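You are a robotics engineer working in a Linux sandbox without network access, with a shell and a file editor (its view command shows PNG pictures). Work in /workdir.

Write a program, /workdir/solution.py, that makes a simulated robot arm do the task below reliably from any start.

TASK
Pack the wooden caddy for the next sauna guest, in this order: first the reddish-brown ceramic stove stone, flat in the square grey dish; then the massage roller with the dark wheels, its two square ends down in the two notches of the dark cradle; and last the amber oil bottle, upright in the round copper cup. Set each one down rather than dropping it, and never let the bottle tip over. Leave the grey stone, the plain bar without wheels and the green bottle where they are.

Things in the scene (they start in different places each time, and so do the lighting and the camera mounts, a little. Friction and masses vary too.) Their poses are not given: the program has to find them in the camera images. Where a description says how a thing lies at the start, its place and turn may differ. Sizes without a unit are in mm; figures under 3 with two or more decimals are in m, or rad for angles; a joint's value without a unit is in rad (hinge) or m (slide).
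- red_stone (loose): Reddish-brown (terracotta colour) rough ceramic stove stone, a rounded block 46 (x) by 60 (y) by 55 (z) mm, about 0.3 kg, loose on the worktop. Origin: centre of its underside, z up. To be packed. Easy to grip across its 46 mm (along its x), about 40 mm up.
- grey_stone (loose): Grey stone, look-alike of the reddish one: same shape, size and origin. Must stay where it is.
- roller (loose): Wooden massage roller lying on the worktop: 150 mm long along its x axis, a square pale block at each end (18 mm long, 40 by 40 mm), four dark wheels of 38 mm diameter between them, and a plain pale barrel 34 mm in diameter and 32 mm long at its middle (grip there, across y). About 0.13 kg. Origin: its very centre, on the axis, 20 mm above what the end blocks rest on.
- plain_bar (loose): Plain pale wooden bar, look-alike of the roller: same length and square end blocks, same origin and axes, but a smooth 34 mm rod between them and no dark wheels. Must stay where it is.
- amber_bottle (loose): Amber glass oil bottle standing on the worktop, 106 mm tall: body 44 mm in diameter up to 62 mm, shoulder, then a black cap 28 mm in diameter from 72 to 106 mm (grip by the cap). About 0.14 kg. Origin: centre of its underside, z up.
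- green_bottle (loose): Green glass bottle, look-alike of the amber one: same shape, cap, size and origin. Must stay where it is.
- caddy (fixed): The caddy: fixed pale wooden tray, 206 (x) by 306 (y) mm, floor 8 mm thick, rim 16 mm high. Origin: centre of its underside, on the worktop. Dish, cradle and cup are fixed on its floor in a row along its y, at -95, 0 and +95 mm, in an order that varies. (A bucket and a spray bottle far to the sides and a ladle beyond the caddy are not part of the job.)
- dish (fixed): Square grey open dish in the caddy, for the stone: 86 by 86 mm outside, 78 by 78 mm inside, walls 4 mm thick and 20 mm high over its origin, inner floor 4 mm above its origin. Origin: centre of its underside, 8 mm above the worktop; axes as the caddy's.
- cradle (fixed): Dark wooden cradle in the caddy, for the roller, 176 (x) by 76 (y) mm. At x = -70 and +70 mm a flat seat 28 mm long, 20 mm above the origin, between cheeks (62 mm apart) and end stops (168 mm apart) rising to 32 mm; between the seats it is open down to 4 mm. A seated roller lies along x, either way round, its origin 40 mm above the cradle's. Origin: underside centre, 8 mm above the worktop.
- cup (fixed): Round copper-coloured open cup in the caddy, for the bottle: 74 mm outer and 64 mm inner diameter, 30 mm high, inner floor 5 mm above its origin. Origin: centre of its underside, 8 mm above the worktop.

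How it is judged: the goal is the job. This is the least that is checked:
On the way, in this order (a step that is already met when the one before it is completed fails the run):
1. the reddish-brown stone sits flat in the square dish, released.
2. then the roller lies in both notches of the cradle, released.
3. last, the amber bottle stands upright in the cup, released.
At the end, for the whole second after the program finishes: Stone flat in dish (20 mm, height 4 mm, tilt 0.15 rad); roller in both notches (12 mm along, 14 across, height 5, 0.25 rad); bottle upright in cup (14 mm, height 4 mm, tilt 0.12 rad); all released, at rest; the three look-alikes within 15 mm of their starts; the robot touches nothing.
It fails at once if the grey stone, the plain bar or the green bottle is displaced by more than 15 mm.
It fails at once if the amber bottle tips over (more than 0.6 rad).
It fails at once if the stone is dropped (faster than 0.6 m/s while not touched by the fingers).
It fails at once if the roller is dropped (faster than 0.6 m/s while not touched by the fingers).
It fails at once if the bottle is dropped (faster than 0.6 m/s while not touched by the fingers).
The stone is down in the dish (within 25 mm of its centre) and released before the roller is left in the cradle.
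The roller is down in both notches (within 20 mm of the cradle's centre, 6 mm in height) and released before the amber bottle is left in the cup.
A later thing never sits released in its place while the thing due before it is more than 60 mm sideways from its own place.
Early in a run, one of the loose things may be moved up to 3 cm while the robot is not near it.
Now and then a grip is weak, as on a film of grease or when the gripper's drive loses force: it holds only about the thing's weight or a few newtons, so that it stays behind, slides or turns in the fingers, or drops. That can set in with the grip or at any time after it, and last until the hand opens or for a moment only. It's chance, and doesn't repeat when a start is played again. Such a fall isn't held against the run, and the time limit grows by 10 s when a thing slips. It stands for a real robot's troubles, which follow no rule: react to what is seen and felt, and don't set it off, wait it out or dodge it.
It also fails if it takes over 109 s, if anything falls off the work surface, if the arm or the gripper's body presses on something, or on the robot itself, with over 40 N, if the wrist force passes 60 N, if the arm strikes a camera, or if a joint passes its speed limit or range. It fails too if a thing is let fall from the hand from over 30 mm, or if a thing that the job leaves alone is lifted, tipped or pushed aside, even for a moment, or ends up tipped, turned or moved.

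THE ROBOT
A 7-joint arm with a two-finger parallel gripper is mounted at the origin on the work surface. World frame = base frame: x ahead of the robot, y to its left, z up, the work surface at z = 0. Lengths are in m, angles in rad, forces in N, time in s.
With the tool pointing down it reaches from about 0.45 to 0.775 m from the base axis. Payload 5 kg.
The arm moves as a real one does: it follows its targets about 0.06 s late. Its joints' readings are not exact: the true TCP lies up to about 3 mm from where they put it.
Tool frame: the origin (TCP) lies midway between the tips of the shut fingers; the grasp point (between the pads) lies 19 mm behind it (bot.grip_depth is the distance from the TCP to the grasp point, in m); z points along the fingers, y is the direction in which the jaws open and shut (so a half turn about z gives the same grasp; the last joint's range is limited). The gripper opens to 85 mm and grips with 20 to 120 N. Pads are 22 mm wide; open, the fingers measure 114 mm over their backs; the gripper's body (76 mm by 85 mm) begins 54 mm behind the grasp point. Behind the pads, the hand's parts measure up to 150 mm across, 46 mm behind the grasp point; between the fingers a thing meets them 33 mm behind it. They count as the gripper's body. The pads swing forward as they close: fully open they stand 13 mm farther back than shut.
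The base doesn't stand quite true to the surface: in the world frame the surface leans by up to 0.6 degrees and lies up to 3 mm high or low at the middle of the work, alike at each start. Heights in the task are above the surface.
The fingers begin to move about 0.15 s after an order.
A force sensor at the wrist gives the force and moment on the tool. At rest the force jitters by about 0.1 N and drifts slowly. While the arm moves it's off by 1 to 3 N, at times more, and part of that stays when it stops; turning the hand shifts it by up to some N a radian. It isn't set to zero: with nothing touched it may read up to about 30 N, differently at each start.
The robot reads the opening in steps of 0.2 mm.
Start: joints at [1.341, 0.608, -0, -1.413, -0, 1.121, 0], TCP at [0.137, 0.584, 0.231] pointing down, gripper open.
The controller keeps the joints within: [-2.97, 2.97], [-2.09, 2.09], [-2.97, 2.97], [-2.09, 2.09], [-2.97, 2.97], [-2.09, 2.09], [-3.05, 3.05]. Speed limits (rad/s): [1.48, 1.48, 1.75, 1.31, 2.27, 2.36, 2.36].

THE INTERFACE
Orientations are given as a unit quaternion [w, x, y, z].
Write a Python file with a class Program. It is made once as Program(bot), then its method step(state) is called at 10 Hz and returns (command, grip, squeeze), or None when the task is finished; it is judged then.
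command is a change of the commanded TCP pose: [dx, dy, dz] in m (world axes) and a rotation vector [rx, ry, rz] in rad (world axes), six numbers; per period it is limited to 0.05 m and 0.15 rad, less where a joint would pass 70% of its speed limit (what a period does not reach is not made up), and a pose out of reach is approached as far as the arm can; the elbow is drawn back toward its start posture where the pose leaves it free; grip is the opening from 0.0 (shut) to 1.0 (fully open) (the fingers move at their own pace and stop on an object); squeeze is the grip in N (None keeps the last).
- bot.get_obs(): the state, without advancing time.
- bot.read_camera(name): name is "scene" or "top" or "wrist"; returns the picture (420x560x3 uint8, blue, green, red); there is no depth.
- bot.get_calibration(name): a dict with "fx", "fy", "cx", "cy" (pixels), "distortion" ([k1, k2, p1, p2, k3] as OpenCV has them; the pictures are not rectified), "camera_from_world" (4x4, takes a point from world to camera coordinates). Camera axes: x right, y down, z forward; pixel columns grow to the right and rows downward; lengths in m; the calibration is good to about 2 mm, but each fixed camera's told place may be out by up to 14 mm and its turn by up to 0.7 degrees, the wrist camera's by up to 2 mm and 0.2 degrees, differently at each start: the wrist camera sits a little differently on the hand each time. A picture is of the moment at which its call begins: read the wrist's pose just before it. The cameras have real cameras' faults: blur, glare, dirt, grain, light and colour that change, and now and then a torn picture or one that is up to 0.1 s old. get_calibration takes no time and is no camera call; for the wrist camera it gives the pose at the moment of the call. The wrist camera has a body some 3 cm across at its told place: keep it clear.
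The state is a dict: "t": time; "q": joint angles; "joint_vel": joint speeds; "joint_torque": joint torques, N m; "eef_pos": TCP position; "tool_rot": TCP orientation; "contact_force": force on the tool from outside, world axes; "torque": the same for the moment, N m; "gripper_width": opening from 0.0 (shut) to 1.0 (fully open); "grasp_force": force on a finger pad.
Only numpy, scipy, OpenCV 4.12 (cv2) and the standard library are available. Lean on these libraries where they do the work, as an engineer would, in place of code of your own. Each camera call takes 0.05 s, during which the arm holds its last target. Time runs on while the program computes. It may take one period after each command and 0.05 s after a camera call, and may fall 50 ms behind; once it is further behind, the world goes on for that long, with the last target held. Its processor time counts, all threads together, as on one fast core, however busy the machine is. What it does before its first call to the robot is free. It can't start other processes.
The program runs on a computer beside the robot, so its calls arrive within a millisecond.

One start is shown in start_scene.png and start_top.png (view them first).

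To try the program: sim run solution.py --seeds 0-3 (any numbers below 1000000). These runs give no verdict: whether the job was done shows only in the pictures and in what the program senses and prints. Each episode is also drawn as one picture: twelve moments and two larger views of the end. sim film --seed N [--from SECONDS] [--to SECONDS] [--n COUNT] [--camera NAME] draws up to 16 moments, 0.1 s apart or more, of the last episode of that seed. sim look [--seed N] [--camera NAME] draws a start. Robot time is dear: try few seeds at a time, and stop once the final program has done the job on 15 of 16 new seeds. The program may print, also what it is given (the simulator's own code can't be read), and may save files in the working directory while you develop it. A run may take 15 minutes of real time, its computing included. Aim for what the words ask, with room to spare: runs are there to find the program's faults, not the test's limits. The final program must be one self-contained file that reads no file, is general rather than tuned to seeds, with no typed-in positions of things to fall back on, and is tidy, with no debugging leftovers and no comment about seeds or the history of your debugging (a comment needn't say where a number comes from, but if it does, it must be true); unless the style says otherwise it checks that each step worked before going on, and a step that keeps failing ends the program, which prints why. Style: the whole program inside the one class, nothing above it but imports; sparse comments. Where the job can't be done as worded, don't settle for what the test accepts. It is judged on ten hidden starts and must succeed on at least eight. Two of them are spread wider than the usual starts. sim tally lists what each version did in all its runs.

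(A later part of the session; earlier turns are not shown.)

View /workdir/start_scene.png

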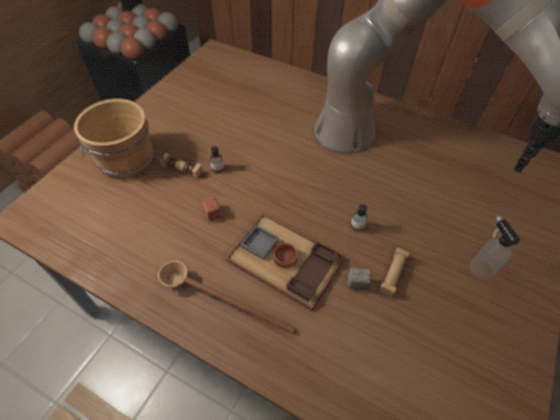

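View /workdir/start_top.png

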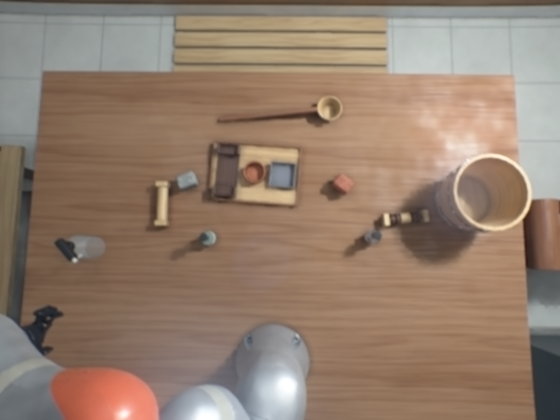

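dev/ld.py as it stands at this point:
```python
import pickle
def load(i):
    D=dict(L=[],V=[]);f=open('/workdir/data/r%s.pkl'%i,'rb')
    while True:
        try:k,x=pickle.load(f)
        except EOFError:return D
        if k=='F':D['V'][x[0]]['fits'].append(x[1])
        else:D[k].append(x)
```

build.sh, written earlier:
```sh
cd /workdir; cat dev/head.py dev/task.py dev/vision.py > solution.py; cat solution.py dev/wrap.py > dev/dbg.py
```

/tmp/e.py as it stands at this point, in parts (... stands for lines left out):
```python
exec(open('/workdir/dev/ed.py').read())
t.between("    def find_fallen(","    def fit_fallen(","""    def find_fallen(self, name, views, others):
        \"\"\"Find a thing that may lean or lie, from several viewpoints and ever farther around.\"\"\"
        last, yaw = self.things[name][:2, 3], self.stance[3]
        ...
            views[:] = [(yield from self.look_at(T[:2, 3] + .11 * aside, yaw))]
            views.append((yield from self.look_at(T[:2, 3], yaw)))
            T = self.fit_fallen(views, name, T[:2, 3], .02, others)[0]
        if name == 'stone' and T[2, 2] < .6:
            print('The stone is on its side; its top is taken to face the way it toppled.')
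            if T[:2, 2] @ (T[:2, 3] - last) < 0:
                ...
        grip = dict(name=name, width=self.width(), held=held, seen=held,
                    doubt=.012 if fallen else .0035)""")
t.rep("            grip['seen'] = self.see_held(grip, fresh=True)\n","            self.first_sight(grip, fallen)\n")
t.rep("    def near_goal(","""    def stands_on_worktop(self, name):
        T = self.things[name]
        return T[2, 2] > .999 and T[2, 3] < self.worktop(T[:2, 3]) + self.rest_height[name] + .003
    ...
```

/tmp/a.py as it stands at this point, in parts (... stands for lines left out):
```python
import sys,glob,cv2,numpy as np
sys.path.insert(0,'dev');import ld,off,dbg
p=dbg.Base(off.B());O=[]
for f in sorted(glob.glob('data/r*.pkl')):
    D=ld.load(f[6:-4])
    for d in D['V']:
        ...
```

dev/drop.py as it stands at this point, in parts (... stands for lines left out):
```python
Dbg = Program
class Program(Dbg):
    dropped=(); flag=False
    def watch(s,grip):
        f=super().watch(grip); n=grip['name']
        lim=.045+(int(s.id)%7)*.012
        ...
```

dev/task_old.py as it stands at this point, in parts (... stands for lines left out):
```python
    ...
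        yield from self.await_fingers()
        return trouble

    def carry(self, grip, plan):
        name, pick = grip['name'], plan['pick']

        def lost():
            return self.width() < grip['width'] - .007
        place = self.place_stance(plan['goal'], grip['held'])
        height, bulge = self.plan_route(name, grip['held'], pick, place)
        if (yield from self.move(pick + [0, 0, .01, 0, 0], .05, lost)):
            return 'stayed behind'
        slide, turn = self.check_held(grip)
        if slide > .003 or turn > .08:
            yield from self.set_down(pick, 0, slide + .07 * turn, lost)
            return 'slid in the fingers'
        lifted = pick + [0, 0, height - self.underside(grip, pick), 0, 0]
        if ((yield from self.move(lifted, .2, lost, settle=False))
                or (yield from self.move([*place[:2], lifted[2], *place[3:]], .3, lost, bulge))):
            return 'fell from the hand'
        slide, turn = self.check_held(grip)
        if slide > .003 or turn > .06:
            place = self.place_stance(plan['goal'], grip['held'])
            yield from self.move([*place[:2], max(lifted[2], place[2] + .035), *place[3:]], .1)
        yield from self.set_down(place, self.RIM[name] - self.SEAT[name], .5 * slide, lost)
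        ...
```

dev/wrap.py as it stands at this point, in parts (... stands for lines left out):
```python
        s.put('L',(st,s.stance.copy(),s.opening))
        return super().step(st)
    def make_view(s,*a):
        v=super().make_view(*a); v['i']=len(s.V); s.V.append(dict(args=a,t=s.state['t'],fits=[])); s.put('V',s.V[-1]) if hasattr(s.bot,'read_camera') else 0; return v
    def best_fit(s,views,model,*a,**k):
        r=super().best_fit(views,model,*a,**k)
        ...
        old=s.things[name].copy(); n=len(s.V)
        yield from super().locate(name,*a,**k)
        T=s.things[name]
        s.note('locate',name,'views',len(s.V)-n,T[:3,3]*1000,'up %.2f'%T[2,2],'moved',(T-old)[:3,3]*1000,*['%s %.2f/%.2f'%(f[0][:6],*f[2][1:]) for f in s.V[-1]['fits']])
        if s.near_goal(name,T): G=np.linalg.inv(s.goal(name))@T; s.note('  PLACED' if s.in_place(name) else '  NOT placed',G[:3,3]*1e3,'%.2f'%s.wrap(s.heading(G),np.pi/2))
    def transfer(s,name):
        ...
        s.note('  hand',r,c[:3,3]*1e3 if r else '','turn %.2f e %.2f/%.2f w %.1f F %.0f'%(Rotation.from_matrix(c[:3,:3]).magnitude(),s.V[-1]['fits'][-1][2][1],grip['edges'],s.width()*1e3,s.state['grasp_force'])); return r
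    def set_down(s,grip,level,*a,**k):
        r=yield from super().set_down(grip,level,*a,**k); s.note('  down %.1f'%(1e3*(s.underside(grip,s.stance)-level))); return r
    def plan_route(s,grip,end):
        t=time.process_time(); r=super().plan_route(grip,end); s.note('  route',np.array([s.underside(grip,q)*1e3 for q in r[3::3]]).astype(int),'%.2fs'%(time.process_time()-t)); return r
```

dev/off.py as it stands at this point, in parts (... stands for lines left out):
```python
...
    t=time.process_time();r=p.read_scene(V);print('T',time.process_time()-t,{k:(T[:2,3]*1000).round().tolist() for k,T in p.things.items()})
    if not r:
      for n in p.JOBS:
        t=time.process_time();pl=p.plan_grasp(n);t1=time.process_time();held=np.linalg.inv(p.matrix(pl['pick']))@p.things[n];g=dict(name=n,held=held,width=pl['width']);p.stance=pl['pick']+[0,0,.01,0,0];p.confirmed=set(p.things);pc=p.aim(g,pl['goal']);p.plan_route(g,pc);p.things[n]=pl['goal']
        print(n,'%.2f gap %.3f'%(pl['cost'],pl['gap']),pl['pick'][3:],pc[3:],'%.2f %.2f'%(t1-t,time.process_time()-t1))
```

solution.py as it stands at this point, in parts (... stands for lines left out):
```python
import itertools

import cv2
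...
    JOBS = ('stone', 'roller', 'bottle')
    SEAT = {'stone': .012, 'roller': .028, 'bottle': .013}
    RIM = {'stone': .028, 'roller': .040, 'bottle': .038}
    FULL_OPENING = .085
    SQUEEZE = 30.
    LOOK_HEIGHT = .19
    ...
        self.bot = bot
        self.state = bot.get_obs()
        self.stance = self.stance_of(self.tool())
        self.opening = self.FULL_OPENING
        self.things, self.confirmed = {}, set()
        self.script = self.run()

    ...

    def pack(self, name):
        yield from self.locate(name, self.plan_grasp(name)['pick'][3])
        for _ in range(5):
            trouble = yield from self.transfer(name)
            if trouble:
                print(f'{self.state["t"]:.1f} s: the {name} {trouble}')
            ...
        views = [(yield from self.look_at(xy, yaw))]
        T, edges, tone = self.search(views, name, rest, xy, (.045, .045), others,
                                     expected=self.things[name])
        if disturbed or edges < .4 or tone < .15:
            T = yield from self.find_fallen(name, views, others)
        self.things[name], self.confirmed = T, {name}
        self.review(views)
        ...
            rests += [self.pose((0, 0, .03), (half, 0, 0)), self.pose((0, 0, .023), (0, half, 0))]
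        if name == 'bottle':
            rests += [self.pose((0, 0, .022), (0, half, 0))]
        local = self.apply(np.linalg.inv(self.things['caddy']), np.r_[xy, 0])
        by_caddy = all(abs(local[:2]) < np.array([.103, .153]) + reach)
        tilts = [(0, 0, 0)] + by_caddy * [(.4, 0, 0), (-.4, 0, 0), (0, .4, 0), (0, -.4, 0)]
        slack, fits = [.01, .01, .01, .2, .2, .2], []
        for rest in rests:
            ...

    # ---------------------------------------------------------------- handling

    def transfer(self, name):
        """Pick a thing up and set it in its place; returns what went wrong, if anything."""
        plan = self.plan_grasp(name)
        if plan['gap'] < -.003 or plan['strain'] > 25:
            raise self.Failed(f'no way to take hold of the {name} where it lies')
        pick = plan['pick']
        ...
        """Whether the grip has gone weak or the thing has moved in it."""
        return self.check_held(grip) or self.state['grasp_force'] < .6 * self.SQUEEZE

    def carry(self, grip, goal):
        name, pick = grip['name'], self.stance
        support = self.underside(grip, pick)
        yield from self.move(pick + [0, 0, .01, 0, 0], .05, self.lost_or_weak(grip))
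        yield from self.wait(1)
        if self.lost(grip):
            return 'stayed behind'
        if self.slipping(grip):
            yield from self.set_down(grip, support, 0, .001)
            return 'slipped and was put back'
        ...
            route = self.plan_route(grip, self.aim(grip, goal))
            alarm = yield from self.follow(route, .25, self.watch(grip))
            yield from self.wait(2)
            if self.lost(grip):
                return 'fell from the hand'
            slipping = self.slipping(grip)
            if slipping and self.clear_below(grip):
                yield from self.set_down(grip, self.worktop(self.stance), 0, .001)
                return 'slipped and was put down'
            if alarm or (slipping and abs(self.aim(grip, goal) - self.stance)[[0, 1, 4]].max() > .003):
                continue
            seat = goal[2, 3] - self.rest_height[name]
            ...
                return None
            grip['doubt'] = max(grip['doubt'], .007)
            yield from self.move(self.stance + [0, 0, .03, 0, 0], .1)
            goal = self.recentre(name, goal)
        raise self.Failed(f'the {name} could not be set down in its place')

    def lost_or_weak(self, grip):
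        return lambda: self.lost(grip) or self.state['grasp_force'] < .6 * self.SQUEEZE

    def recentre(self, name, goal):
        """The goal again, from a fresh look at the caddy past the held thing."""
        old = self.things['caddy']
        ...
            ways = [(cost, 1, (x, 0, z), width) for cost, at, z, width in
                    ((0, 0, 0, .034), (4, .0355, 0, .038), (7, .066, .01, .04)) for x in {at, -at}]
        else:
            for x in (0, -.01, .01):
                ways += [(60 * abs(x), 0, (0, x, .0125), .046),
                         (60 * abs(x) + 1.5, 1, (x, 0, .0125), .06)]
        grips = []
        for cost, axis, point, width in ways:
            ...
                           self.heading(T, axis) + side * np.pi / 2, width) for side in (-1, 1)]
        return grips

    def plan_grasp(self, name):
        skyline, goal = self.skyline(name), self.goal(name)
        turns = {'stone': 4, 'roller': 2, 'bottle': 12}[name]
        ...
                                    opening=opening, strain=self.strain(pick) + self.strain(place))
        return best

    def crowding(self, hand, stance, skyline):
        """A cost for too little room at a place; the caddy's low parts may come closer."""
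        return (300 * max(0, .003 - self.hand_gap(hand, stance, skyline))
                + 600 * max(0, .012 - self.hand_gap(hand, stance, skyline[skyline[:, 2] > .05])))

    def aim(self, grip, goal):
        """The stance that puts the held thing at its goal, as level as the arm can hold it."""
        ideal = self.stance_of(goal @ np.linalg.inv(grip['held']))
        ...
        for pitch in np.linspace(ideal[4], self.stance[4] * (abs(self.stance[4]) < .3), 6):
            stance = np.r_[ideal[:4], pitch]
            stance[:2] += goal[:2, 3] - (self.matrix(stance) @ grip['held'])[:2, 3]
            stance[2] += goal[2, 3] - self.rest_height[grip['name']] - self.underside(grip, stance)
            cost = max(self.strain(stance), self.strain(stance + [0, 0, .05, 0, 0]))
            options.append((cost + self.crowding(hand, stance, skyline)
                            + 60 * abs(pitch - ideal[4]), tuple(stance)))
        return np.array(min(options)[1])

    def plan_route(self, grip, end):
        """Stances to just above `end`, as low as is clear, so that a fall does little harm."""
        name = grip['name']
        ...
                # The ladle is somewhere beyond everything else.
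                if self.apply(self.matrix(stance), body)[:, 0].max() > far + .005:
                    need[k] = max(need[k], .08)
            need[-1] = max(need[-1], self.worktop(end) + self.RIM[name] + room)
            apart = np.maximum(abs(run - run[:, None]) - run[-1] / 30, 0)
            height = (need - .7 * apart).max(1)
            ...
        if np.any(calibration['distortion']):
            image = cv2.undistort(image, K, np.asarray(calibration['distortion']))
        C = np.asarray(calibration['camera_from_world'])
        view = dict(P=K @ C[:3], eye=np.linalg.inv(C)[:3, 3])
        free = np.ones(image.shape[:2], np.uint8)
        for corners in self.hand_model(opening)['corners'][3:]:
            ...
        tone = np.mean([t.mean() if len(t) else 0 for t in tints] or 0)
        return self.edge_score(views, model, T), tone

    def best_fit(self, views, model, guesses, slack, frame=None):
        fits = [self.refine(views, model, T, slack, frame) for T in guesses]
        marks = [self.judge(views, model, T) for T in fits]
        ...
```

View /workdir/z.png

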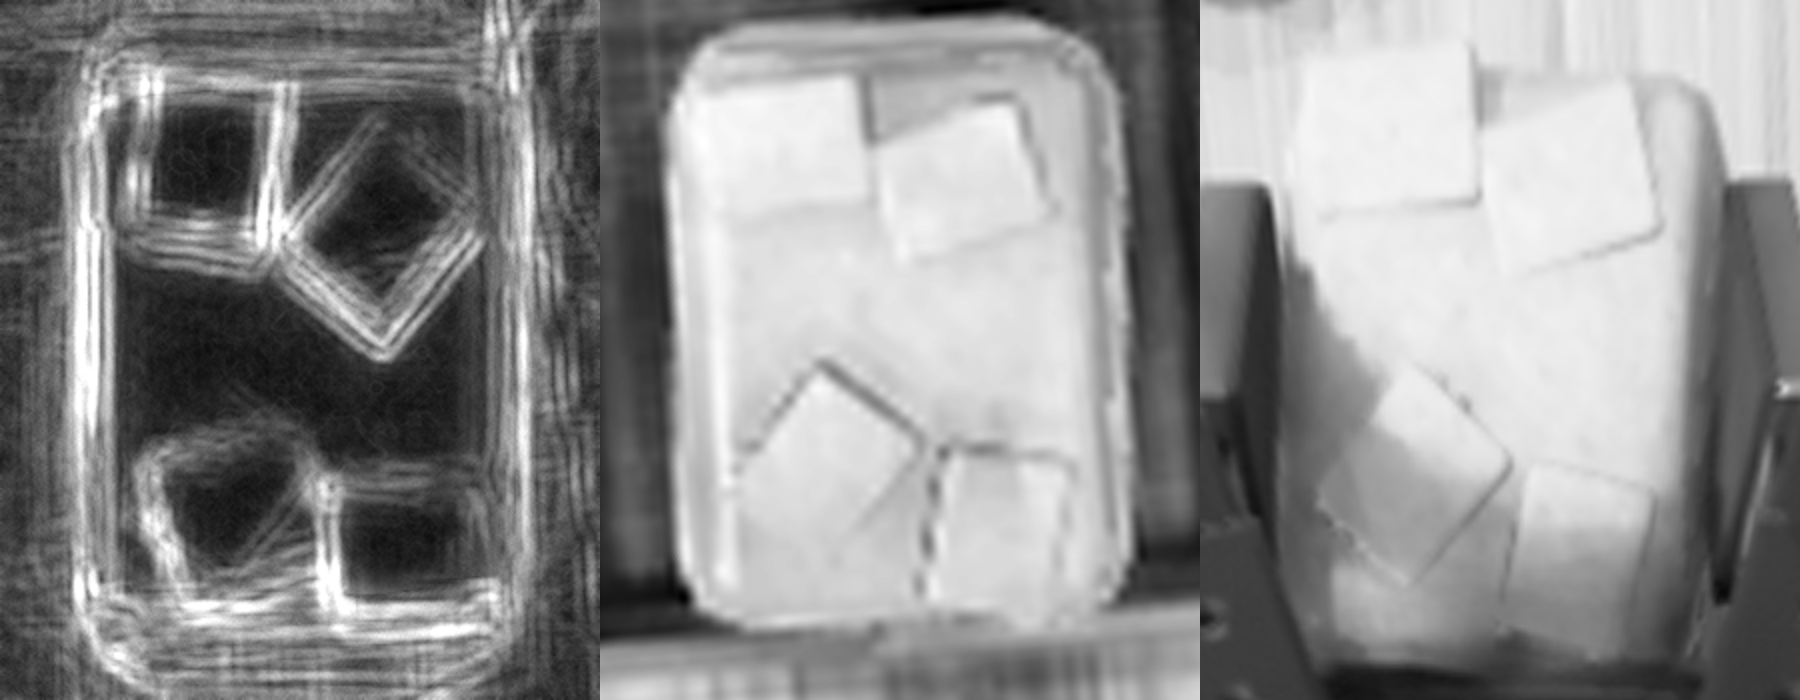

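```bash
cd /workdir; cat > /tmp/e.py <<'E'
exec(open('/workdir/dev/ed.py').read())
v.rep("view = dict(P=K @ C[:3], eye=np.linalg.inv(C)[:3, 3])","view = dict(P=K @ C[:3], eye=np.linalg.inv(C)[:3, 3], grey_image=image.mean(2, np.float32))")
v.rep("    def best_fit(",'''    def top_score(self, views, T):
        """How well the raised squares of the stone's top show on the +z face of the pose T."""
        squares = ([(-1.5, 26), (-3, 9.5), (-16.5, 11), (-15, 26)],
                   [(-1.5, 11), (8, .5), (18, 12.5), (8, 22), (-1.5, 11)],
                   [(-11, -25), (-14.5, -11), (-1, -7.5), (2, -14)],
                   [(3.3, -25), (3, -13.5), (17, -12.5)])
        pattern = np.zeros((80, 52), np.float32)
        cv2.polylines(pattern, [np.int32(2 * np.array(s) + [26, 40]) for s in squares], False, 1)
        pattern = cv2.GaussianBlur(pattern, (0, 0), 2)
        face = T @ [[.0005, 0, -.016], [0, .0005, -.023], [0, 0, .0285], [0, 0, 1]]
        scores = []
        for view in views:
            eye = self.apply(np.linalg.inv(T), view['eye'])
            shown = self.sample(view['free'], self.project(view, face[None, :3] @ [32, 46, 1]))
            if eye[2] - .028 > .4 * np.linalg.norm(eye) and shown.min() > .5:
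                flat = cv2.warpPerspective(view['grey_image'], view['P'] @ face, (64, 92),
                                           flags=cv2.INTER_CUBIC | cv2.WARP_INVERSE_MAP)
                relief = np.hypot(*np.gradient(cv2.GaussianBlur(flat, (0, 0), 1)))
                relief = cv2.GaussianBlur(np.minimum(relief, np.percentile(relief, 90)), (0, 0), 1.5)
                scores.append([cv2.matchTemplate(relief, p, cv2.TM_CCOEFF_NORMED).max()
                               for p in (pattern, pattern[::-1, ::-1].copy())])
        return np.mean(scores, 0).max() if scores else 0

    def best_fit(''')
E
python3 /tmp/e.py; sh dev/build.sh; cat > /tmp/a.py <<'E'
import sys,glob,cv2,numpy as np
sys.path.insert(0,'dev');import ld,off,dbg
p=dbg.Base(off.B());h=np.pi/2
for f in sorted(glob.glob('data/r*.pkl')):
    D=ld.load(f[6:-4]);top=[];side=[]
    for d in D['V']:
        if not .15<d['args'][2][2,3]<.3: continue
        F=[r for n,_,r,_ in d['fits'] if n=='stone' and r[1]>.55]
        if F:
            v=p.make_view(*d['args']);T=F[-1][0]
            s=[p.top_score([v],T@p.pose((0,0,0),r)) for r in ((0,0,0),(np.pi,0,0),(h,0,0),(-h,0,0),(0,h,0),(0,-h,0))]
            top.append('%.0f:%.2f'%(d['t'],s[0]));side+=['%.2f'%x for x in s[1:] if x]
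    print(f,*top,'\n     side',*side)
E
python3 /tmp/a.py
```

```text
data/r219723842.pkl 10:0.69 21:0.70 34:0.64 35:0.82 40:0.82 52:0.58 
     side 0.07
data/r219723844.pkl 10:0.78 22:0.76 
     side
data/r219724006.pkl 10:0.78 22:0.76 38:0.72 50:0.76 
     side
data/r219724121.pkl 8:0.71 20:0.74 31:0.79 43:0.73 55:0.73 
     side
data/r219784035.pkl 10:0.82 20:0.83 31:0.82 48:0.73 62:0.70 
     side
data/r219806660.pkl 9:0.64 20:0.66 48:0.60 59:0.79 
     side
data/r220155745.pkl 11:0.81 21:0.20 
     side
data/r220155854.pkl 12:0.69 22:0.69 36:0.62 50:0.59 
     side 0.16
data/r220156113.pkl 12:0.75 22:0.52 35:0.59 47:0.64 
     side
data/r220156116.pkl 12:0.80 24:0.74 40:0.79 52:0.80 
     side 0.12
data/r220395483.pkl 13:0.79 21:0.70 22:0.77 35:0.81 44:0.72 45:0.75 
     side 0.17 0.11
data/r220395532.pkl 12:0.73 19:0.64 20:0.68 34:0.69 35:0.76 45:0.74 46:0.76 54:0.76 62:0.74 63:0.74 
     side 0.12 0.05
data/r220643838.pkl 12:0.79 19:0.00 21:0.00 39:0.66 51:0.79 52:0.30 62:0.79 63:0.57 72:0.30 73:0.71 
     side 0.24 0.09 0.08 0.15 0.08
data/r220644035.pkl 12:0.74 19:0.09 20:0.15 25:0.00 26:0.00 
     side 0.10 0.08
data/r220644100.pkl 12:0.81 19:0.17 20:0.16 24:0.17 25:0.12 30:0.00 31:0.00 49:0.18 59:0.08 60:0.10 66:0.13 67:0.12 73:0.07 73:0.11 80:0.09 80:0.14 86:0.08 87:0.13 
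     side 0.15 0.18
data/r220644209.pkl 13:0.71 20:0.25 21:0.20 30:0.15 31:0.21 42:0.20 50:0.25 50:0.21 67:0.15 
     side 0.13
```

```bash
cd /workdir; cat > /tmp/e.py <<'E'
exec(open('/workdir/dev/ed.py').read())
v.rep("show on the +z face of the pose T.\"\"\"","show on the +z face of the pose T:\n        a correlation, or 0.3, which decides nothing, if that face is out of sight.\"\"\"")
v.rep("if scores else 0\n","if scores else .3\n")
t.rep("""        if disturbed or edges < .4 or tone < .15:
""","""        if name == 'stone' and self.top_score(views, T) < .35:
            turned = T @ self.pose((0, 0, 0), (0, 0, np.pi / 2))
            T, edges, tone = self.best_fit(views, self.models[name], [turned],
                                           [.005, .005, 0, 0, 0, .1])
            disturbed = disturbed or self.top_score(views, T) < .35
        if disturbed or edges < .4 or tone < .15:
""")
t.between("        if name == 'stone' and T[2, 2] < .6:","    def fit_fallen(","""        return (yield from self.find_top(views, T)) if name == 'stone' else T

    def find_top(self, views, T):
        \"\"\"Tell which face of the stone is its top, looking at its sides if need be.\"\"\"
        if self.top_score(views, T) > .4:
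            return T
        model, slack, half = self.models['stone'], [.004, .004, .004, .1, .1, .1], np.pi / 2
        faces = ((0, 0, 0), (np.pi, 0, 0), (half, 0, 0), (-half, 0, 0), (0, half, 0), (0, -half, 0))
        fits = [self.best_fit(views, model, [T @ self.pose((0, 0, 0), face)
                                             @ self.pose((0, 0, 0), (0, 0, spin))
                                             for spin in (0, half)], slack) for face in faces]
        for U, _, _ in sorted(fits, key=lambda fit: -fit[1]):
            if max(self.top_score(views, fit[0]) for fit in fits) > .4:
                break
            if abs(U[2, 2]) < .6:
                yaw = self.heading(U, 2)
                spot = U[:2, 3] + .145 * np.array([np.cos(yaw), np.sin(yaw)])
                views.append((yield from self.look_at(spot, yaw, .17)))
                fits = [self.best_fit(views, model, [fit[0]], slack) for fit in fits]
        T = max(fits, key=lambda fit: self.top_score(views, fit[0]) + .3 * fit[1])[0]
        if T[2, 2] < -.6:
            # Upside down, it takes two quarter turns; for the first a side stands in as the top.
            T = T @ self.pose((0, 0, 0), (half, 0, 0))
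        return T

""")
t.rep("""        for _ in range(5):
            trouble =""","""        self.spurned = []
        for _ in range(6):
            trouble =""")
h.rep("self.things, self.confirmed = {}, set()","self.things, self.confirmed, self.spurned = {}, set(), []")
t.between("        plan = self.plan_grasp(name)\n        if plan['gap']","    def watch(","""        plan, aside = self.plan_grasp(name), None
        if plan['cost'] > 22 and self.things[name][2, 2] < .6 and self.in_caddy(name):
            plan, aside = self.plan_grasp(name, aside=True), 'was moved aside to be stood up'
        if plan['gap'] < -.003 or plan['strain'] > 25:
            raise self.Failed(f'no way to take hold of the {name} where it lies')
        fallen = not self.stands_on_worktop(name)
        trouble = yield from self.take_hold(plan, fallen)
        width = self.width()
        if trouble:
            self.spurned.append(plan['pick'])
        elif self.state['grasp_force'] < .6 * self.SQUEEZE:
            trouble = 'was gripped weakly'
        else:
            held = np.linalg.inv(self.tool()) @ plan['thing']
            held[1, 3] = 0
            grip = dict(name=name, width=width, held=held, doubt=.012 if fallen else .0035)
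            self.first_sight(grip, fallen)
            trouble = yield from self.carry(grip, plan)
            self.things[name] = self.tool() @ grip['held']
        if not self.opening:
            self.opening = min(max(width, plan['width']) + .016, self.FULL_OPENING)
        yield from self.await_fingers()
        return trouble or aside

    def take_hold(self, plan, fallen):
        pick = plan['pick']
        self.opening = plan['opening']
        if abs(pick[3] - self.stance[3]) > .6:
            yield from self.move([*self.stance[:3], pick[3], 0], settle=False)
        yield from self.move([*pick[:2], max(.15, pick[2] + .06), *pick[3:]])
        yield from self.await_fingers()
        base = self.state['contact_force']

        def bumped(limit=6):
            return np.linalg.norm(self.state['contact_force'] - base) > limit
        if ((yield from self.move(pick + [0, 0, .055, 0, 0], .2, bumped, settle=False))
                or (yield from self.move(pick, .03 if fallen else .05, bumped))):
            yield from self.move(self.stance + [0, 0, .015, 0, 0], settle=False)
            return 'could not be reached'
        # A fallen thing may be wedged: close on it by steps, giving way to the side.
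        while fallen and self.opening > self.width() - .008 and self.opening > .01:
            self.opening -= .003
            jaws = self.tool()[:3, 1]
            push = (self.state['contact_force'] - base) @ jaws
            shift = np.clip(push / 12000, -.002, .002) * jaws * (abs(push) > 3)
            yield self.command(self.stance + np.r_[shift, 0, 0])
            if bumped(30):
                self.opening = plan['opening']
                return 'is wedged'
        self.opening = 0
        yield from self.await_fingers()
        if not -.006 < self.width() - plan['width'] < plan['tolerance']:
            return 'was not gripped as planned'
        return None

""")
t.between("    def carry(self","            alarm =","""    def carry(self, grip, plan):
        goal, (seat, rim), name = plan['goal'], plan['levels'], grip['name']
        support, force = self.underside(grip, self.stance), self.state['contact_force']

        def snagged():
            return self.state['contact_force'][2] - force[2] < -22
        yield from self.move(self.stance + [0, 0, .01, 0, 0], .05, lambda: (
            snagged() or self.lost(grip) or self.state['grasp_force'] < .6 * self.SQUEEZE))
        if snagged():
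            self.spurned.append(plan['pick'])
            return 'is snagged'
        if self.lost(grip):
            return 'stayed behind'
        yield from self.wait(1)
        if self.slipping(grip):
            yield from self.set_down(grip, support, 0, .001)
            return 'slipped and was put back'
        for _ in range(6):
            route = self.plan_route(grip, self.aim(grip, goal, seat), rim)
""")
t.between("            if alarm or (slipping","            if self.lost(grip):\n                return 'fell from the hand'\n            if self.underside","""            if alarm or abs(self.aim(grip, goal, seat) - self.stance)[[0, 1, 4]].max() > .003:
                continue
            yield from self.set_down(grip, seat, rim - seat, .006)
""")
t.between("    def lost_or_weak(","    def recentre(","")
t.rep("goal = self.recentre(name, goal)","goal = self.recentre(goal)");t.rep("def recentre(self, name, goal)","def recentre(self, goal)")
t.rep("def aim(self, grip, goal):","def aim(self, grip, goal, seat):")
t.rep("stance[2] += goal[2, 3] - self.rest_height[grip['name']] - self.underside(grip, stance)","stance[2] += seat - self.underside(grip, stance)")
t.rep("def plan_route(self, grip, end):","def plan_route(self, grip, end, rim):")
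t.rep("self.worktop(end) + self.RIM[name] + room","rim + room")
t.rep("""        local = self.apply(np.linalg.inv(self.things['caddy']), np.r_[xy, 0])
        by_caddy = all(abs(local[:2]) < np.array([.103, .153]) + reach)
""","""        by_caddy = self.by_caddy(xy, reach)
""")
t.rep(" and self.in_caddy(name):",":")
t.rep("    def stands_on_worktop(","""    def by_caddy(self, xy, margin):
        local = self.apply(np.linalg.inv(self.things['caddy']), np.r_[xy, 0])
        return all(abs(local[:2]) < np.array([.103, .153]) + margin)

    def stands_on_worktop(""")
t.rep("""            for x in (0, -.01, .01):
                ways += [(60 * abs(x), 0, (0, x, .0125), .046),
                         (60 * abs(x) + 1.5, 1, (x, 0, .0125), .06)]
""","""            for x in (0, -.01, .01):
                ways += [(60 * abs(x), 0, (0, x, 0), .046), (60 * abs(x) + 1.5, 1, (x, 0, 0), .06)]
""")
t.between("    def plan_grasp(","    def crowding(","""    def picks(self, name):
        \"\"\"Stances to grip from, cheapest first: (cost, stance, the thing's pose, width).\"\"\"
        corners, options = np.vstack(self.models[name]['corners']), []
        for (cost, T, point, yaw, width), pitch in itertools.product(
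                self.grips(name), (0, -.25, .25, -.5, .5, -.75, .75)):
            point = self.apply(T, np.array(point))
            yaw = self.near_bearing(yaw, point)
            axis = self.matrix([*point, yaw, pitch])[:3, 2]
            headroom = point[2] - self.worktop(point) - .006 - .011 * abs(np.sin(pitch))
            depth = min(headroom / np.cos(pitch), self.DEPTH[name])
            if name != 'roller':
                depth = min(depth, .047 + ((self.apply(T, corners) - point) @ axis).min())
            # The camera is best kept away from the tall things at the sides.
            cost += (6 * abs(pitch) + 2 * max(0, np.sin(yaw) * point[1] - .1)
                     + .3 * abs(yaw - self.stance[3]))
            for shallower, extra in ((0, 0), (.008, 3))[:1 + (name == 'stone')]:
                pick = np.array([*(point + (depth - shallower) * axis), yaw, pitch])
                tried = sum(np.linalg.norm((pick - old) * [1, 1, 1, .05, .05]) < .012
                            for old in self.spurned)
                options.append((cost + extra + self.strain(pick) + 4 * tried, pick, T, width))
        return sorted(options, key=lambda option: option[0])

    def plan_grasp(self, name, aside=False):
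        \"\"\"The best pick, with the best way round to set the thing in its place, or aside.\"\"\"
        skyline, lying = self.skyline(name), self.things[name]
        spot = self.clear_spot(skyline) if aside else self.goal(name)[:3, 3]
        levels = self.worktop(spot) + np.array([0, 0] if aside else [self.SEAT[name], self.RIM[name]])
        turns = 2 if aside else {'stone': 4, 'roller': 2, 'bottle': 12}[name]
        hand, best = functools.cache(self.hand_model), dict(cost=np.inf, gap=-1, pick=self.stance)
        for cost, pick, T, width in self.picks(name):
            if cost >= best['cost']:
                break
            goal = self.goal(name)
            if aside:
                across = np.arctan2(spot[1], spot[0]) + np.pi / 2 - self.heading(T, 2)
                goal = self.pose(spot, (0, 0, across)) @ self.pose(-T[:3, 3]) @ T
            goals = [self.pose(spot, (0, 0, 2 * np.pi * k / turns)) @ self.pose(-spot) @ goal
                     for k in range(turns)]
            askew = Rotation.from_matrix(T[:3, :3] @ lying[:3, :3].T).magnitude() * (name == 'stone')
            rolled = .016 * (width == .04 and not self.stands_on_worktop(name))
            held = np.linalg.inv(self.matrix(pick)) @ T
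            shut_gap = self.hand_gap(hand(width), pick, skyline)
            for spare, extra in ((.024, 0), (.014, 1.5)):
                opening = min(width + spare + .04 * askew + rolled, self.FULL_OPENING)
                gap = min(self.hand_gap(hand(opening), pick, skyline), shut_gap)
                subtotal = cost + extra + 600 * max(0, .014 - gap) + 2000 * max(0, .004 - gap)
                for goal in goals if subtotal < best['cost'] else ():
                    place = self.stance_of(goal @ np.linalg.inv(held))
                    total = (subtotal + self.strain(place) + .4 * abs(place[3] - pick[3])
                             + 3 * abs(place[4]))
                    if total < best['cost']:
                        total += self.crowding(hand(opening), place, skyline)
                    if total < best['cost']:
                        best = dict(cost=total, pick=pick, thing=T, goal=goal, levels=levels,
                                    width=width, tolerance=.006 + rolled, opening=opening, gap=gap,
                                    strain=self.strain(pick) + self.strain(place))
        return best

    def clear_spot(self, skyline):
        \"\"\"The roomiest place on the worktop in the middle of the arm's reach.\"\"\"
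        r, a = np.mgrid[.5:.67:.04, -.8:.81:.05].reshape(2, -1)
        spots = np.c_[r * np.cos(a), r * np.sin(a)]
        room = np.minimum(cKDTree(skyline[:, :2]).query(spots)[0], .15) - .3 * abs(r - .58)
        xy = spots[np.argmax(room - [self.by_caddy(xy, 0) for xy in spots])]
        return np.r_[xy, self.worktop(xy) + .025]

""")
h.rep("    FULL_OPENING","    DEPTH = {'stone': .008, 'roller': .015, 'bottle': .019}\n    FULL_OPENING")
h.rep("import itertools","import functools\nimport itertools")
w.rep("def plan_route(s,grip,end):","def plan_route(s,grip,*a):");w.rep("plan_route(grip,end)","plan_route(grip,*a)")
w.rep("*['%s %.2f/%.2f'%(f[0][:6],*f[2][1:]) for f in s.V[-1]['fits']])","'e %.2f/%.2f'%s.judge([s.last],s.models[name],T),'top %.2f'%s.top_score([s.last],s.things['stone']),sorted(s.confirmed))")
w.rep("v['i']=len(s.V);","v['i']=len(s.V); s.last=v;")
w.between("    def transfer(","    def fit(","""    def take_hold(s,p,fallen):
        s.note('plan cost %.1f gap %.0f w %.0f open %.0f yaw %.2f pitch %.2f'%(p['cost'],p['gap']*1e3,p['width']*1e3,p['opening']*1e3,*p['pick'][3:]),'fallen' if fallen else '')
        return (yield from super().take_hold(p,fallen))
""")
E
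python3 /tmp/e.py; sh dev/build.sh; sed -i "s/p.aim(g,pl\['goal'\]);p.plan_route(g,pc)/p.aim(g,pl['goal'],pl['levels'][0]);p.plan_route(g,pc,pl['levels'][1])/" dev/off.py; OMP_NUM_THREADS=1 python3 dev/off.py | grep gap;  sim run dev/dbg_drop.py --seeds 4,5,7,8 2>&1 | tee run.log | grep -v "route\|plane"
```

```text
stone 1.07 gap 1.000 [1.8 0. ] [1.5 0. ] 0.04 0.09
roller 1.03 gap 0.054 [1.1 0. ] [-0.1  0. ] 0.04 0.19
bottle 0.30 gap 0.089 [0.5 0. ] [0.5 0. ] 0.04 0.11
stone 0.63 gap 0.062 [1.4 0. ] [1.5 0. ] 0.06 0.15
roller 0.82 gap 0.020 [0.7 0. ] [-0.1  0. ] 0.04 0.16
bottle 0.26 gap 0.049 [0.5 0. ] [0.4 0. ] 0.04 0.23
stone 0.83 gap 0.020 [-0.5  0. ] [0.1 0. ] 0.03 0.10
roller 1.52 gap 0.025 [1.2 0. ] [0.1 0. ] 0.03 0.23
bottle 0.50 gap 1.000 [0. 0.] [0. 0.] 0.05 0.22
stone 0.69 gap 1.000 [0.6 0. ] [0. 0.] 0.05 0.10
roller 0.80 gap 0.073 [1. 0.] [0. 0.] 0.03 0.17
bottle 0.33 gap 1.000 [0.5 0. ] [0.5 0. ] 0.04 0.13
stone 1.19 gap 0.021 [-0.7  0. ] [-0.  0.] 0.03 0.13
roller 0.58 gap 1.000 [-0.6  0. ] [-0.  0.] 0.04 0.17
bottle 0.27 gap 0.062 [0. 0.] [-0.  0.] 0.05 0.32
stone 0.77 gap 0.036 [1.3 0. ] [1.6 0. ] 0.06 0.13
roller 1.53 gap 0.025 [-1.  0.] [-0.  0.] 0.05 0.26
bottle 0.42 gap 1.000 [-0.  0.] [0.1 0. ] 0.04 0.13
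seed 4: ran (119.06 s, 4.66 s of it while the program computed)
  peaks (forces smoothed over 0.04 s; joint_speed as a share of its limit): {'wrist_N': 11.63, 'joint_speed': 0.57}
  printed:
    id 220960620
    7.8 scene None caddy 0.80/0.90 bottle 0.74/0.85 grey stone 0.70/0.99 green bottle 0.82/0.96 stone 0.55/0.72 bar 0.66/0.66 roller 0.56/0.77 bucket 0.77/0.00 spray head 0.68/0.89
    11.8 locate stone views 1 [ 500.5 -141.6   23.6] up 1.00 moved [ 0.1 -1.9 -0.6] e 0.76/0.81 top 0.79 ['green bottle', 'stone']
    11.8 plan cost 0.8 gap 44 w 46 open 70 yaw -1.71 pitch 0.00 
    16.0   hand False  turn 0.00 e 0.79/0.80 w 45.5 F 31
    17.3 DROP stone
    17.7 s: the stone fell from the hand
    20.4 locate stone views 2 [569.3 100.7  61. ] up 1.00 moved [  1.5  -4.5 -18.4] e 0.73/0.94 top 0.72 ['grey stone', 'stone']
    20.4 plan cost 1.1 gap 22 w 46 open 71 yaw -1.68 pitch 0.00 fallen
    27.0   hand False  turn 0.00 e 0.64/0.66 w 45.7 F 31
    28.0   hand False  turn 0.00 e 0.82/0.66 w 45.7 F 31
    33.1   down -2.2
    35.0 locate stone views 1 [563.7 184.3  37. ] up 1.00 moved [ 0.3 -1.1  2.1] e 0.82/0.97 top 0.74 ['bar', 'bottle', 'grey stone', 'stone']
    35.0   PLACED [-0.4  1.2 -0. ] -0.02
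    38.2 locate roller views 1 [ 437.9 -312.1   15.2] up 1.00 moved [-0.2  2.5  0.6] e 0.61/0.76 top 0.30 ['green bottle', 'roller']
    38.2 plan cost 0.6 gap 20 w 34 open 58 yaw 0.73 pitch 0.00 
    42.1   hand False  turn 0.00 e 0.66/0.63 w 33.5 F 10
    43.0   down -1.1
    43.3 s: the roller slipped and was put back
    45.8 locate roller views 2 [ 438.1 -312.8   15.2] up 1.00 moved [ 0.2 -0.7  1. ] e 0.54/0.80 top 0.30 ['green bottle', 'roller']
    45.8 plan cost 0.6 gap 20 w 34 open 58 yaw 0.74 pitch 0.00 
    50.6   hand False  turn 0.00 e 0.64/0.65 w 32.9 F 30
    51.8 DROP roller
    52.2 s: the roller fell from the hand
    54.6 locate roller views 2 [512.2 -72.1  25.6] up 0.99 moved [ -0.    8.8 -47.5] e 0.61/0.66 top 0.80 ['green bottle', 'grey stone', 'roller', 'stone']
    54.6 plan cost 7.5 gap 15 w 40 open 80 yaw 0.05 pitch 0.00 fallen
    61.9   hand False  turn 0.00 e 0.73/0.74 w 39.3 F 31
    63.2   hand False  turn 0.00 e 0.75/0.74 w 39.3 F 31
    68.3   down 0.5
    71.0 locate roller views 1 [549.2  -1.2  44.8] up 1.00 moved [ 0.6  0.3 -0.6] e 0.67/0.84 top 0.80 ['bottle', 'green bottle', 'roller', 'stone']
    71.0   PLACED [-0.1 -0.1 -0. ] 0.01
    72.5 locate bottle views 1 [533.8 312.5  37.8] up 1.00 moved [ 2.1 -2.4 -1.6] e 0.85/0.96 top 0.58 ['bar', 'bottle', 'roller', 'stone']
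    72.5 plan cost 0.1 gap 57 w 28 open 52 yaw -0.00 pitch 0.00 
    76.3   hand False  turn 0.00 e 0.66/0.65 w 27.0 F 31
    77.3 DROP bottle
    77.7 s: the bottle fell from the hand
    82.9 locate bottle views 5 [407.2  55.3  22.3] up 0.10 moved [ -75.5 -108.2  -82.2] e 0.61/0.57 top 0.78 ['bar', 'bottle', 'grey stone', 'roller', 'stone']
    82.9 plan cost 12.4 gap 4 w 44 open 68 yaw 0.54 pitch -0.25 fallen
    89.7   hand False  turn 0.00 e 0.61/0.60 w 42.7 F 31
    92.5   hand False  turn 0.00 e 0.74/0.60 w 42.7 F 31
    96.2   down 0.0
    96.5 s: the bottle was moved aside to be stood up
    99.8 locate bottle views 2 [ 404.8 -416.6   15.7] up 0.03 moved [ 0.7 -0.5 -4.6] e 0.74/0.47 top 0.30 ['bottle']
    99.8 plan cost 14.7 gap 7 w 44 open 68 yaw 0.78 pitch -0.75 fallen
    107.1   hand False  turn 0.00 e 0.74/0.71 w 42.0 F 30
    110.8   hand False  turn 0.00 e 0.78/0.71 w 41.8 F 31
    114.1   down 9.2
    114.1   hand False  turn 0.00 e 0.78/0.71 w 41.8 F 31
    117.6 locate bottle views 1 [557.6  94.8  50.2] up 1.00 moved [ 0.6  2.2 -9.2] e 0.88/0.89 top 0.78 ['bottle', 'grey stone', 'roller', 'stone']
    117.6   PLACED [-1.4 -1.6  0. ] -0.53
    Stone, roller and amber bottle are packed.
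seed 5: ran (51.12 s, 3.47 s of it while the program computed)
  peaks (forces smoothed over 0.04 s; joint_speed as a share of its limit): {'wrist_N': 49.98, 'joint_speed': 0.45}
  printed:
    id 220960428
    7.8 scene None caddy 0.81/0.95 bottle 0.76/0.95 green bottle 0.81/0.96 grey stone 0.72/0.99 stone 0.73/0.77 bar 0.70/0.70 roller 0.46/0.28 bucket 0.85/0.00
    12.9 locate stone views 1 [528.4 308.4  24.8] up 1.00 moved [-4.2 -1.4 -0.3] e 0.79/0.78 top 0.71 ['bottle', 'roller', 'stone']
    12.9 plan cost 0.6 gap 20 w 46 open 70 yaw -0.73 pitch 0.00 
    17.1   hand False  turn 0.00 e 0.78/0.78 w 45.5 F 31
    18.3 DROP stone
    18.7 s: the stone fell from the hand
    26.4 locate stone views 4 [645.7 120.9  38.4] up 0.04 moved [  8.2  14.4 -43.6] e 0.75/0.72 top 0.46 ['bottle', 'roller', 'stone']
    26.4 plan cost 16.9 gap 7 w 60 open 84 yaw 1.51 pitch -0.75 fallen
    33.7   hand False  turn 0.00 e 0.45/0.49 w 58.8 F 33
    35.7   hand False  turn 0.00 e 0.70/0.49 w 58.8 F 34
    36.8   hand False  turn 0.00 e 0.71/0.49 w 58.8 F 34
    37.4   down 27.5
    37.4   hand False  turn 0.00 e 0.76/0.49 w 58.8 F 35
    38.8   hand False  turn 0.00 e 0.56/0.49 w 58.8 F 34
    40.2   down 26.7
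    40.2   hand False  turn 0.00 e 0.71/0.49 w 58.8 F 37
    41.7   hand False  turn 0.00 e 0.55/0.49 w 58.8 F 34
    43.0   down 26.7
    43.0   hand False  turn 0.00 e 0.72/0.49 w 58.8 F 37
    44.5   hand False  turn 0.00 e 0.56/0.49 w 58.8 F 34
    45.8   down 26.7
    45.8   hand False  turn 0.00 e 0.74/0.49 w 58.8 F 37
    47.3   hand False  turn 0.00 e 0.58/0.49 w 58.8 F 34
    48.7   down 26.7
    48.7   hand False  turn 0.00 e 0.74/0.49 w 58.8 F 37
    Stopped at 49.6 s: the stone could not be set down in its place
seed 7: stopped at 119.01 s: out of time (119.01 s, 4.91 s of it while the program computed)
  peaks (forces smoothed over 0.04 s; joint_speed as a share of its limit): {'wrist_N': 13.55, 'joint_speed': 0.55}
  printed:
    id 220960619
    7.8 scene None caddy 0.83/0.95 bottle 0.59/0.74 grey stone 0.76/0.98 stone 0.76/0.93 green bottle 0.79/0.98 bar 0.66/0.69 roller 0.57/0.81 bucket 0.81/0.00 spray head 0.71/0.90
    12.0 locate stone views 1 [656.8 148.7  27.5] up 1.00 moved [-2.9 -3.3 -0.5] e 0.76/0.94 top 0.81 ['bar', 'stone']
    12.0 plan cost 0.4 gap 25 w 46 open 70 yaw 0.65 pitch 0.00 
    16.2   hand False  turn 0.00 e 0.85/0.84 w 45.5 F 32
    17.0 DROP stone
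    17.4 s: the stone fell from the hand
    30.0 locate stone views 6 [545.   -1.2  33.8] up 0.06 moved [ -3.1 -38.4 -49. ] e 0.77/0.88 top 0.30 ['bar', 'bottle', 'green bottle', 'grey stone', 'roller', 'stone']
    30.0 plan cost 17.3 gap 14 w 60 open 85 yaw 1.51 pitch 0.50 fallen
    38.6   hand False  turn 0.00 e 0.76/0.77 w 60.0 F 32
    39.9 s: the stone fell from the hand
    49.2 locate stone views 4 [544.7  -0.7  33.4] up 0.02 moved [ -0.    0.  -28.8] e 0.76/0.98 top 0.50 ['grey stone', 'roller', 'stone']
    49.2 plan cost 4.8 gap 15 w 60 open 85 yaw -1.61 pitch 0.00 fallen
    55.4   hand False  turn 0.00 e 0.64/0.69 w 60.9 F 32
    57.0   hand False  turn 0.00 e 0.65/0.69 w 60.9 F 32
    60.2   down 2.2
    60.5 s: the stone was moved aside to be stood up
    64.7 locate stone views 3 [ 557.1 -174.5   19.5] up 0.01 moved [ 3.1 -3.  -4.7] e 0.77/0.96 top 0.44 ['green bottle', 'grey stone', 'roller', 'stone']
    64.7 plan cost 20.6 gap 11 w 60 open 84 yaw 1.26 pitch 0.75 fallen
    74.8   hand False  turn 0.00 e 0.77/0.78 w 59.2 F 33
    78.3   hand False  turn 0.00 e 0.80/0.78 w 59.2 F 33
    81.8   down 4.0
    85.5 locate stone views 1 [473.6   9.8  38.6] up 1.00 moved [ 1.1  1.4 -4. ] e 0.85/0.92 top 0.79 ['stone']
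    85.5   PLACED [-1.2 -1.3 -0. ] -0.01
    87.0 locate roller views 1 [ 402.8 -311.3   18. ] up 1.00 moved [-0.5  0.9  0.1] e 0.57/0.78 top 0.30 ['green bottle', 'grey stone', 'roller']
    87.0 plan cost 4.9 gap 24 w 38 open 62 yaw 1.17 pitch 0.00 
    91.3   hand False  turn 0.00 e 0.60/0.61 w 36.7 F 30
    93.2 DROP roller
    93.6 s: the roller fell from the hand
    95.7 locate roller views 2 [540.9  41.3  42.4] up 0.99 moved [ 40.4  10.5 -78.5] e 0.48/0.52 top 0.75 ['bar', 'bottle', 'roller', 'stone']
    95.7 plan cost 7.7 gap 10 w 38 open 62 yaw -0.50 pitch 0.00 fallen
    103.5   hand False  turn 0.00 e 0.48/0.50 w 36.7 F 30
    104.8   hand False  turn 0.00 e 0.54/0.50 w 36.7 F 30
    107.8   down 7.9
    107.8   hand False  turn 0.00 e 0.48/0.50 w 36.7 F 31
    110.1 locate roller views 1 [478.   96.5  47.4] up 1.00 moved [ 0.4 -6.9 -8. ] e 0.66/0.86 top 0.77 ['bar', 'bottle', 'grey stone', 'roller', 'stone']
    110.1   PLACED [-0.4  7.3 -0. ] 0.03
    111.6 locate bottle views 1 [355.6 391.4  39.9] up 1.00 moved [ 2.2 -0.4 -0.4] e 0.90/1.00 top 0.30 ['bar', 'bottle']
    111.6 plan cost 0.3 gap 1000 w 28 open 52 yaw 0.00 pitch 0.00 
    115.4   hand False  turn 0.00 e 0.78/0.77 w 27.0 F 32
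    116.3 DROP bottle
    116.7 s: the bottle fell from the hand
seed 8: ran (120.01 s, 6.41 s of it while the program computed)
  peaks (forces smoothed over 0.04 s; joint_speed as a share of its limit): {'wrist_N': 13.27, 'joint_speed': 0.65}
  printed:
    id 220960702
    7.8 scene None caddy 0.82/0.81 bottle 0.79/0.98 green bottle 0.84/0.99 grey stone 0.78/0.99 stone 0.76/0.95 bar 0.71/0.84 roller 0.53/0.73 bucket 0.81/0.00 spray head 0.66/0.90
    11.5 locate stone views 1 [ 619.9 -347.7   26. ] up 1.00 moved [-3.6  0.3  1.6] e 0.81/0.70 top 0.74 ['bar', 'stone']
    11.5 plan cost 0.2 gap 49 w 46 open 70 yaw 0.15 pitch 0.00 
    15.7   hand False  turn 0.00 e 0.85/0.83 w 45.5 F 32
    17.1 DROP stone
    17.5 s: the stone fell from the hand
    21.9 locate stone views 3 [ 528.9 -121.9   37.8] up 0.04 moved [  6.9 -38.4 -45.8] e 0.78/0.73 top 0.62 ['bar', 'bottle', 'grey stone', 'roller', 'stone']
    21.9 plan cost 6.1 gap 15 w 60 open 84 yaw -1.41 pitch 0.00 fallen
    28.2   hand False  turn 0.00 e 0.68/0.70 w 58.5 F 33
    29.8   hand True [-0.3 -0.2  8. ] turn 0.04 e 0.74/0.70 w 58.5 F 33
    33.0   down -1.1
    33.3 s: the stone slipped and was put down
    43.1 locate stone views 5 [ 493.3 -307.3   18.5] up 0.02 moved [-1.6 -4.8 -1.5] e 0.76/0.91 top 0.61 ['bar', 'bottle', 'stone']
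    43.1 plan cost 20.3 gap 28 w 60 open 84 yaw 1.01 pitch 0.75 fallen
    53.4   hand False  turn 0.00 e 0.79/0.79 w 59.4 F 33
    56.0   hand True [ 4.1 -0.1  5.6] turn 0.09 e 0.79/0.79 w 59.2 F 41
    57.5   hand False  turn 0.00 e 0.66/0.79 w 59.2 F 41
    62.8   down -3.2
    66.4 locate stone views 1 [510.1 -27.2  38.3] up 1.00 moved [ 2.   0.4 -1.3] e 0.86/0.60 top 0.73 ['grey stone', 'roller', 'stone']
    66.4   PLACED [ 2.4 -0.4 -0. ] 0.01
    68.1 locate roller views 1 [458.5 325.2  19.3] up 1.00 moved [ 0.4 -3.4  0.3] e 0.50/0.75 top 0.30 ['green bottle', 'grey stone', 'roller']
    68.1 plan cost 6.7 gap 4 w 34 open 58 yaw -0.52 pitch 0.00 
    72.5   hand False  turn 0.00 e 0.65/0.64 w 32.9 F 30
    74.5 DROP roller
    75.0 s: the roller fell from the hand
    77.3 locate roller views 2 [517.6 -74.9  57.7] up 1.00 moved [  5.2 -13.  -45.1] e 0.48/0.70 top 0.66 ['bottle', 'green bottle', 'grey stone', 'roller', 'stone']
    77.3 plan cost 7.2 gap 15 w 40 open 80 yaw 0.12 pitch 0.00 fallen
    84.2   hand False  turn 0.00 e 0.40/0.38 w 47.2 F 28
    85.3   hand False  turn 0.00 e 0.37/0.38 w 47.2 F 28
    88.5   down 8.0
    88.5   hand False  turn 0.00 e 0.39/0.38 w 47.2 F 29
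    91.0 locate roller views 1 [ 513.9 -131.    46.7] up 1.00 moved [ 0.2 -9.4 -8. ] e 0.66/0.77 top 0.79 ['bar', 'grey stone', 'roller', 'stone']
    91.0   PLACED [-0.1 -9.7 -0. ] -0.02
    92.5 locate bottle views 1 [ 312.5 -343.7   38. ] up 1.00 moved [-0.   2.5 -0.5] e 0.83/1.00 top 0.30 ['bottle']
    92.5 plan cost 0.2 gap 1000 w 28 open 52 yaw -0.00 pitch 0.00 
    96.3   hand False  turn 0.00 e 0.73/0.74 w 27.0 F 30
    98.3 DROP bottle
    98.7 s: the bottle fell from the hand
    102.3 locate bottle views 4 [444.9 -55.1  37.3] up 0.31 moved [-41.8 -65.8 -85.5] e 0.48/0.41 top 0.76 ['bottle', 'green bottle', 'grey stone', 'roller', 'stone']
    102.3 plan cost 14.5 gap 7 w 44 open 68 yaw -1.51 pitch -0.75 fallen
    112.1 s: the bottle was not gripped as planned
    118.2 locate bottle views 4 [485.7 -93.8  15.6] up 0.42 moved [ 40.9 -38.7 -21.7] e 0.42/0.80 top 0.83 ['bottle', 'roller', 'stone']
    Stopped at 118.2 s: no way to take hold of the bottle where it lies
seed 4 drawn, picture: /workdir/pics/film_29_4.png
seed 5 drawn, picture: /workdir/pics/film_29_5.png
seed 7 drawn, picture: /workdir/pics/film_29_7.png
seed 8 drawn, picture: /workdir/pics/film_29_8.png
4 run
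```

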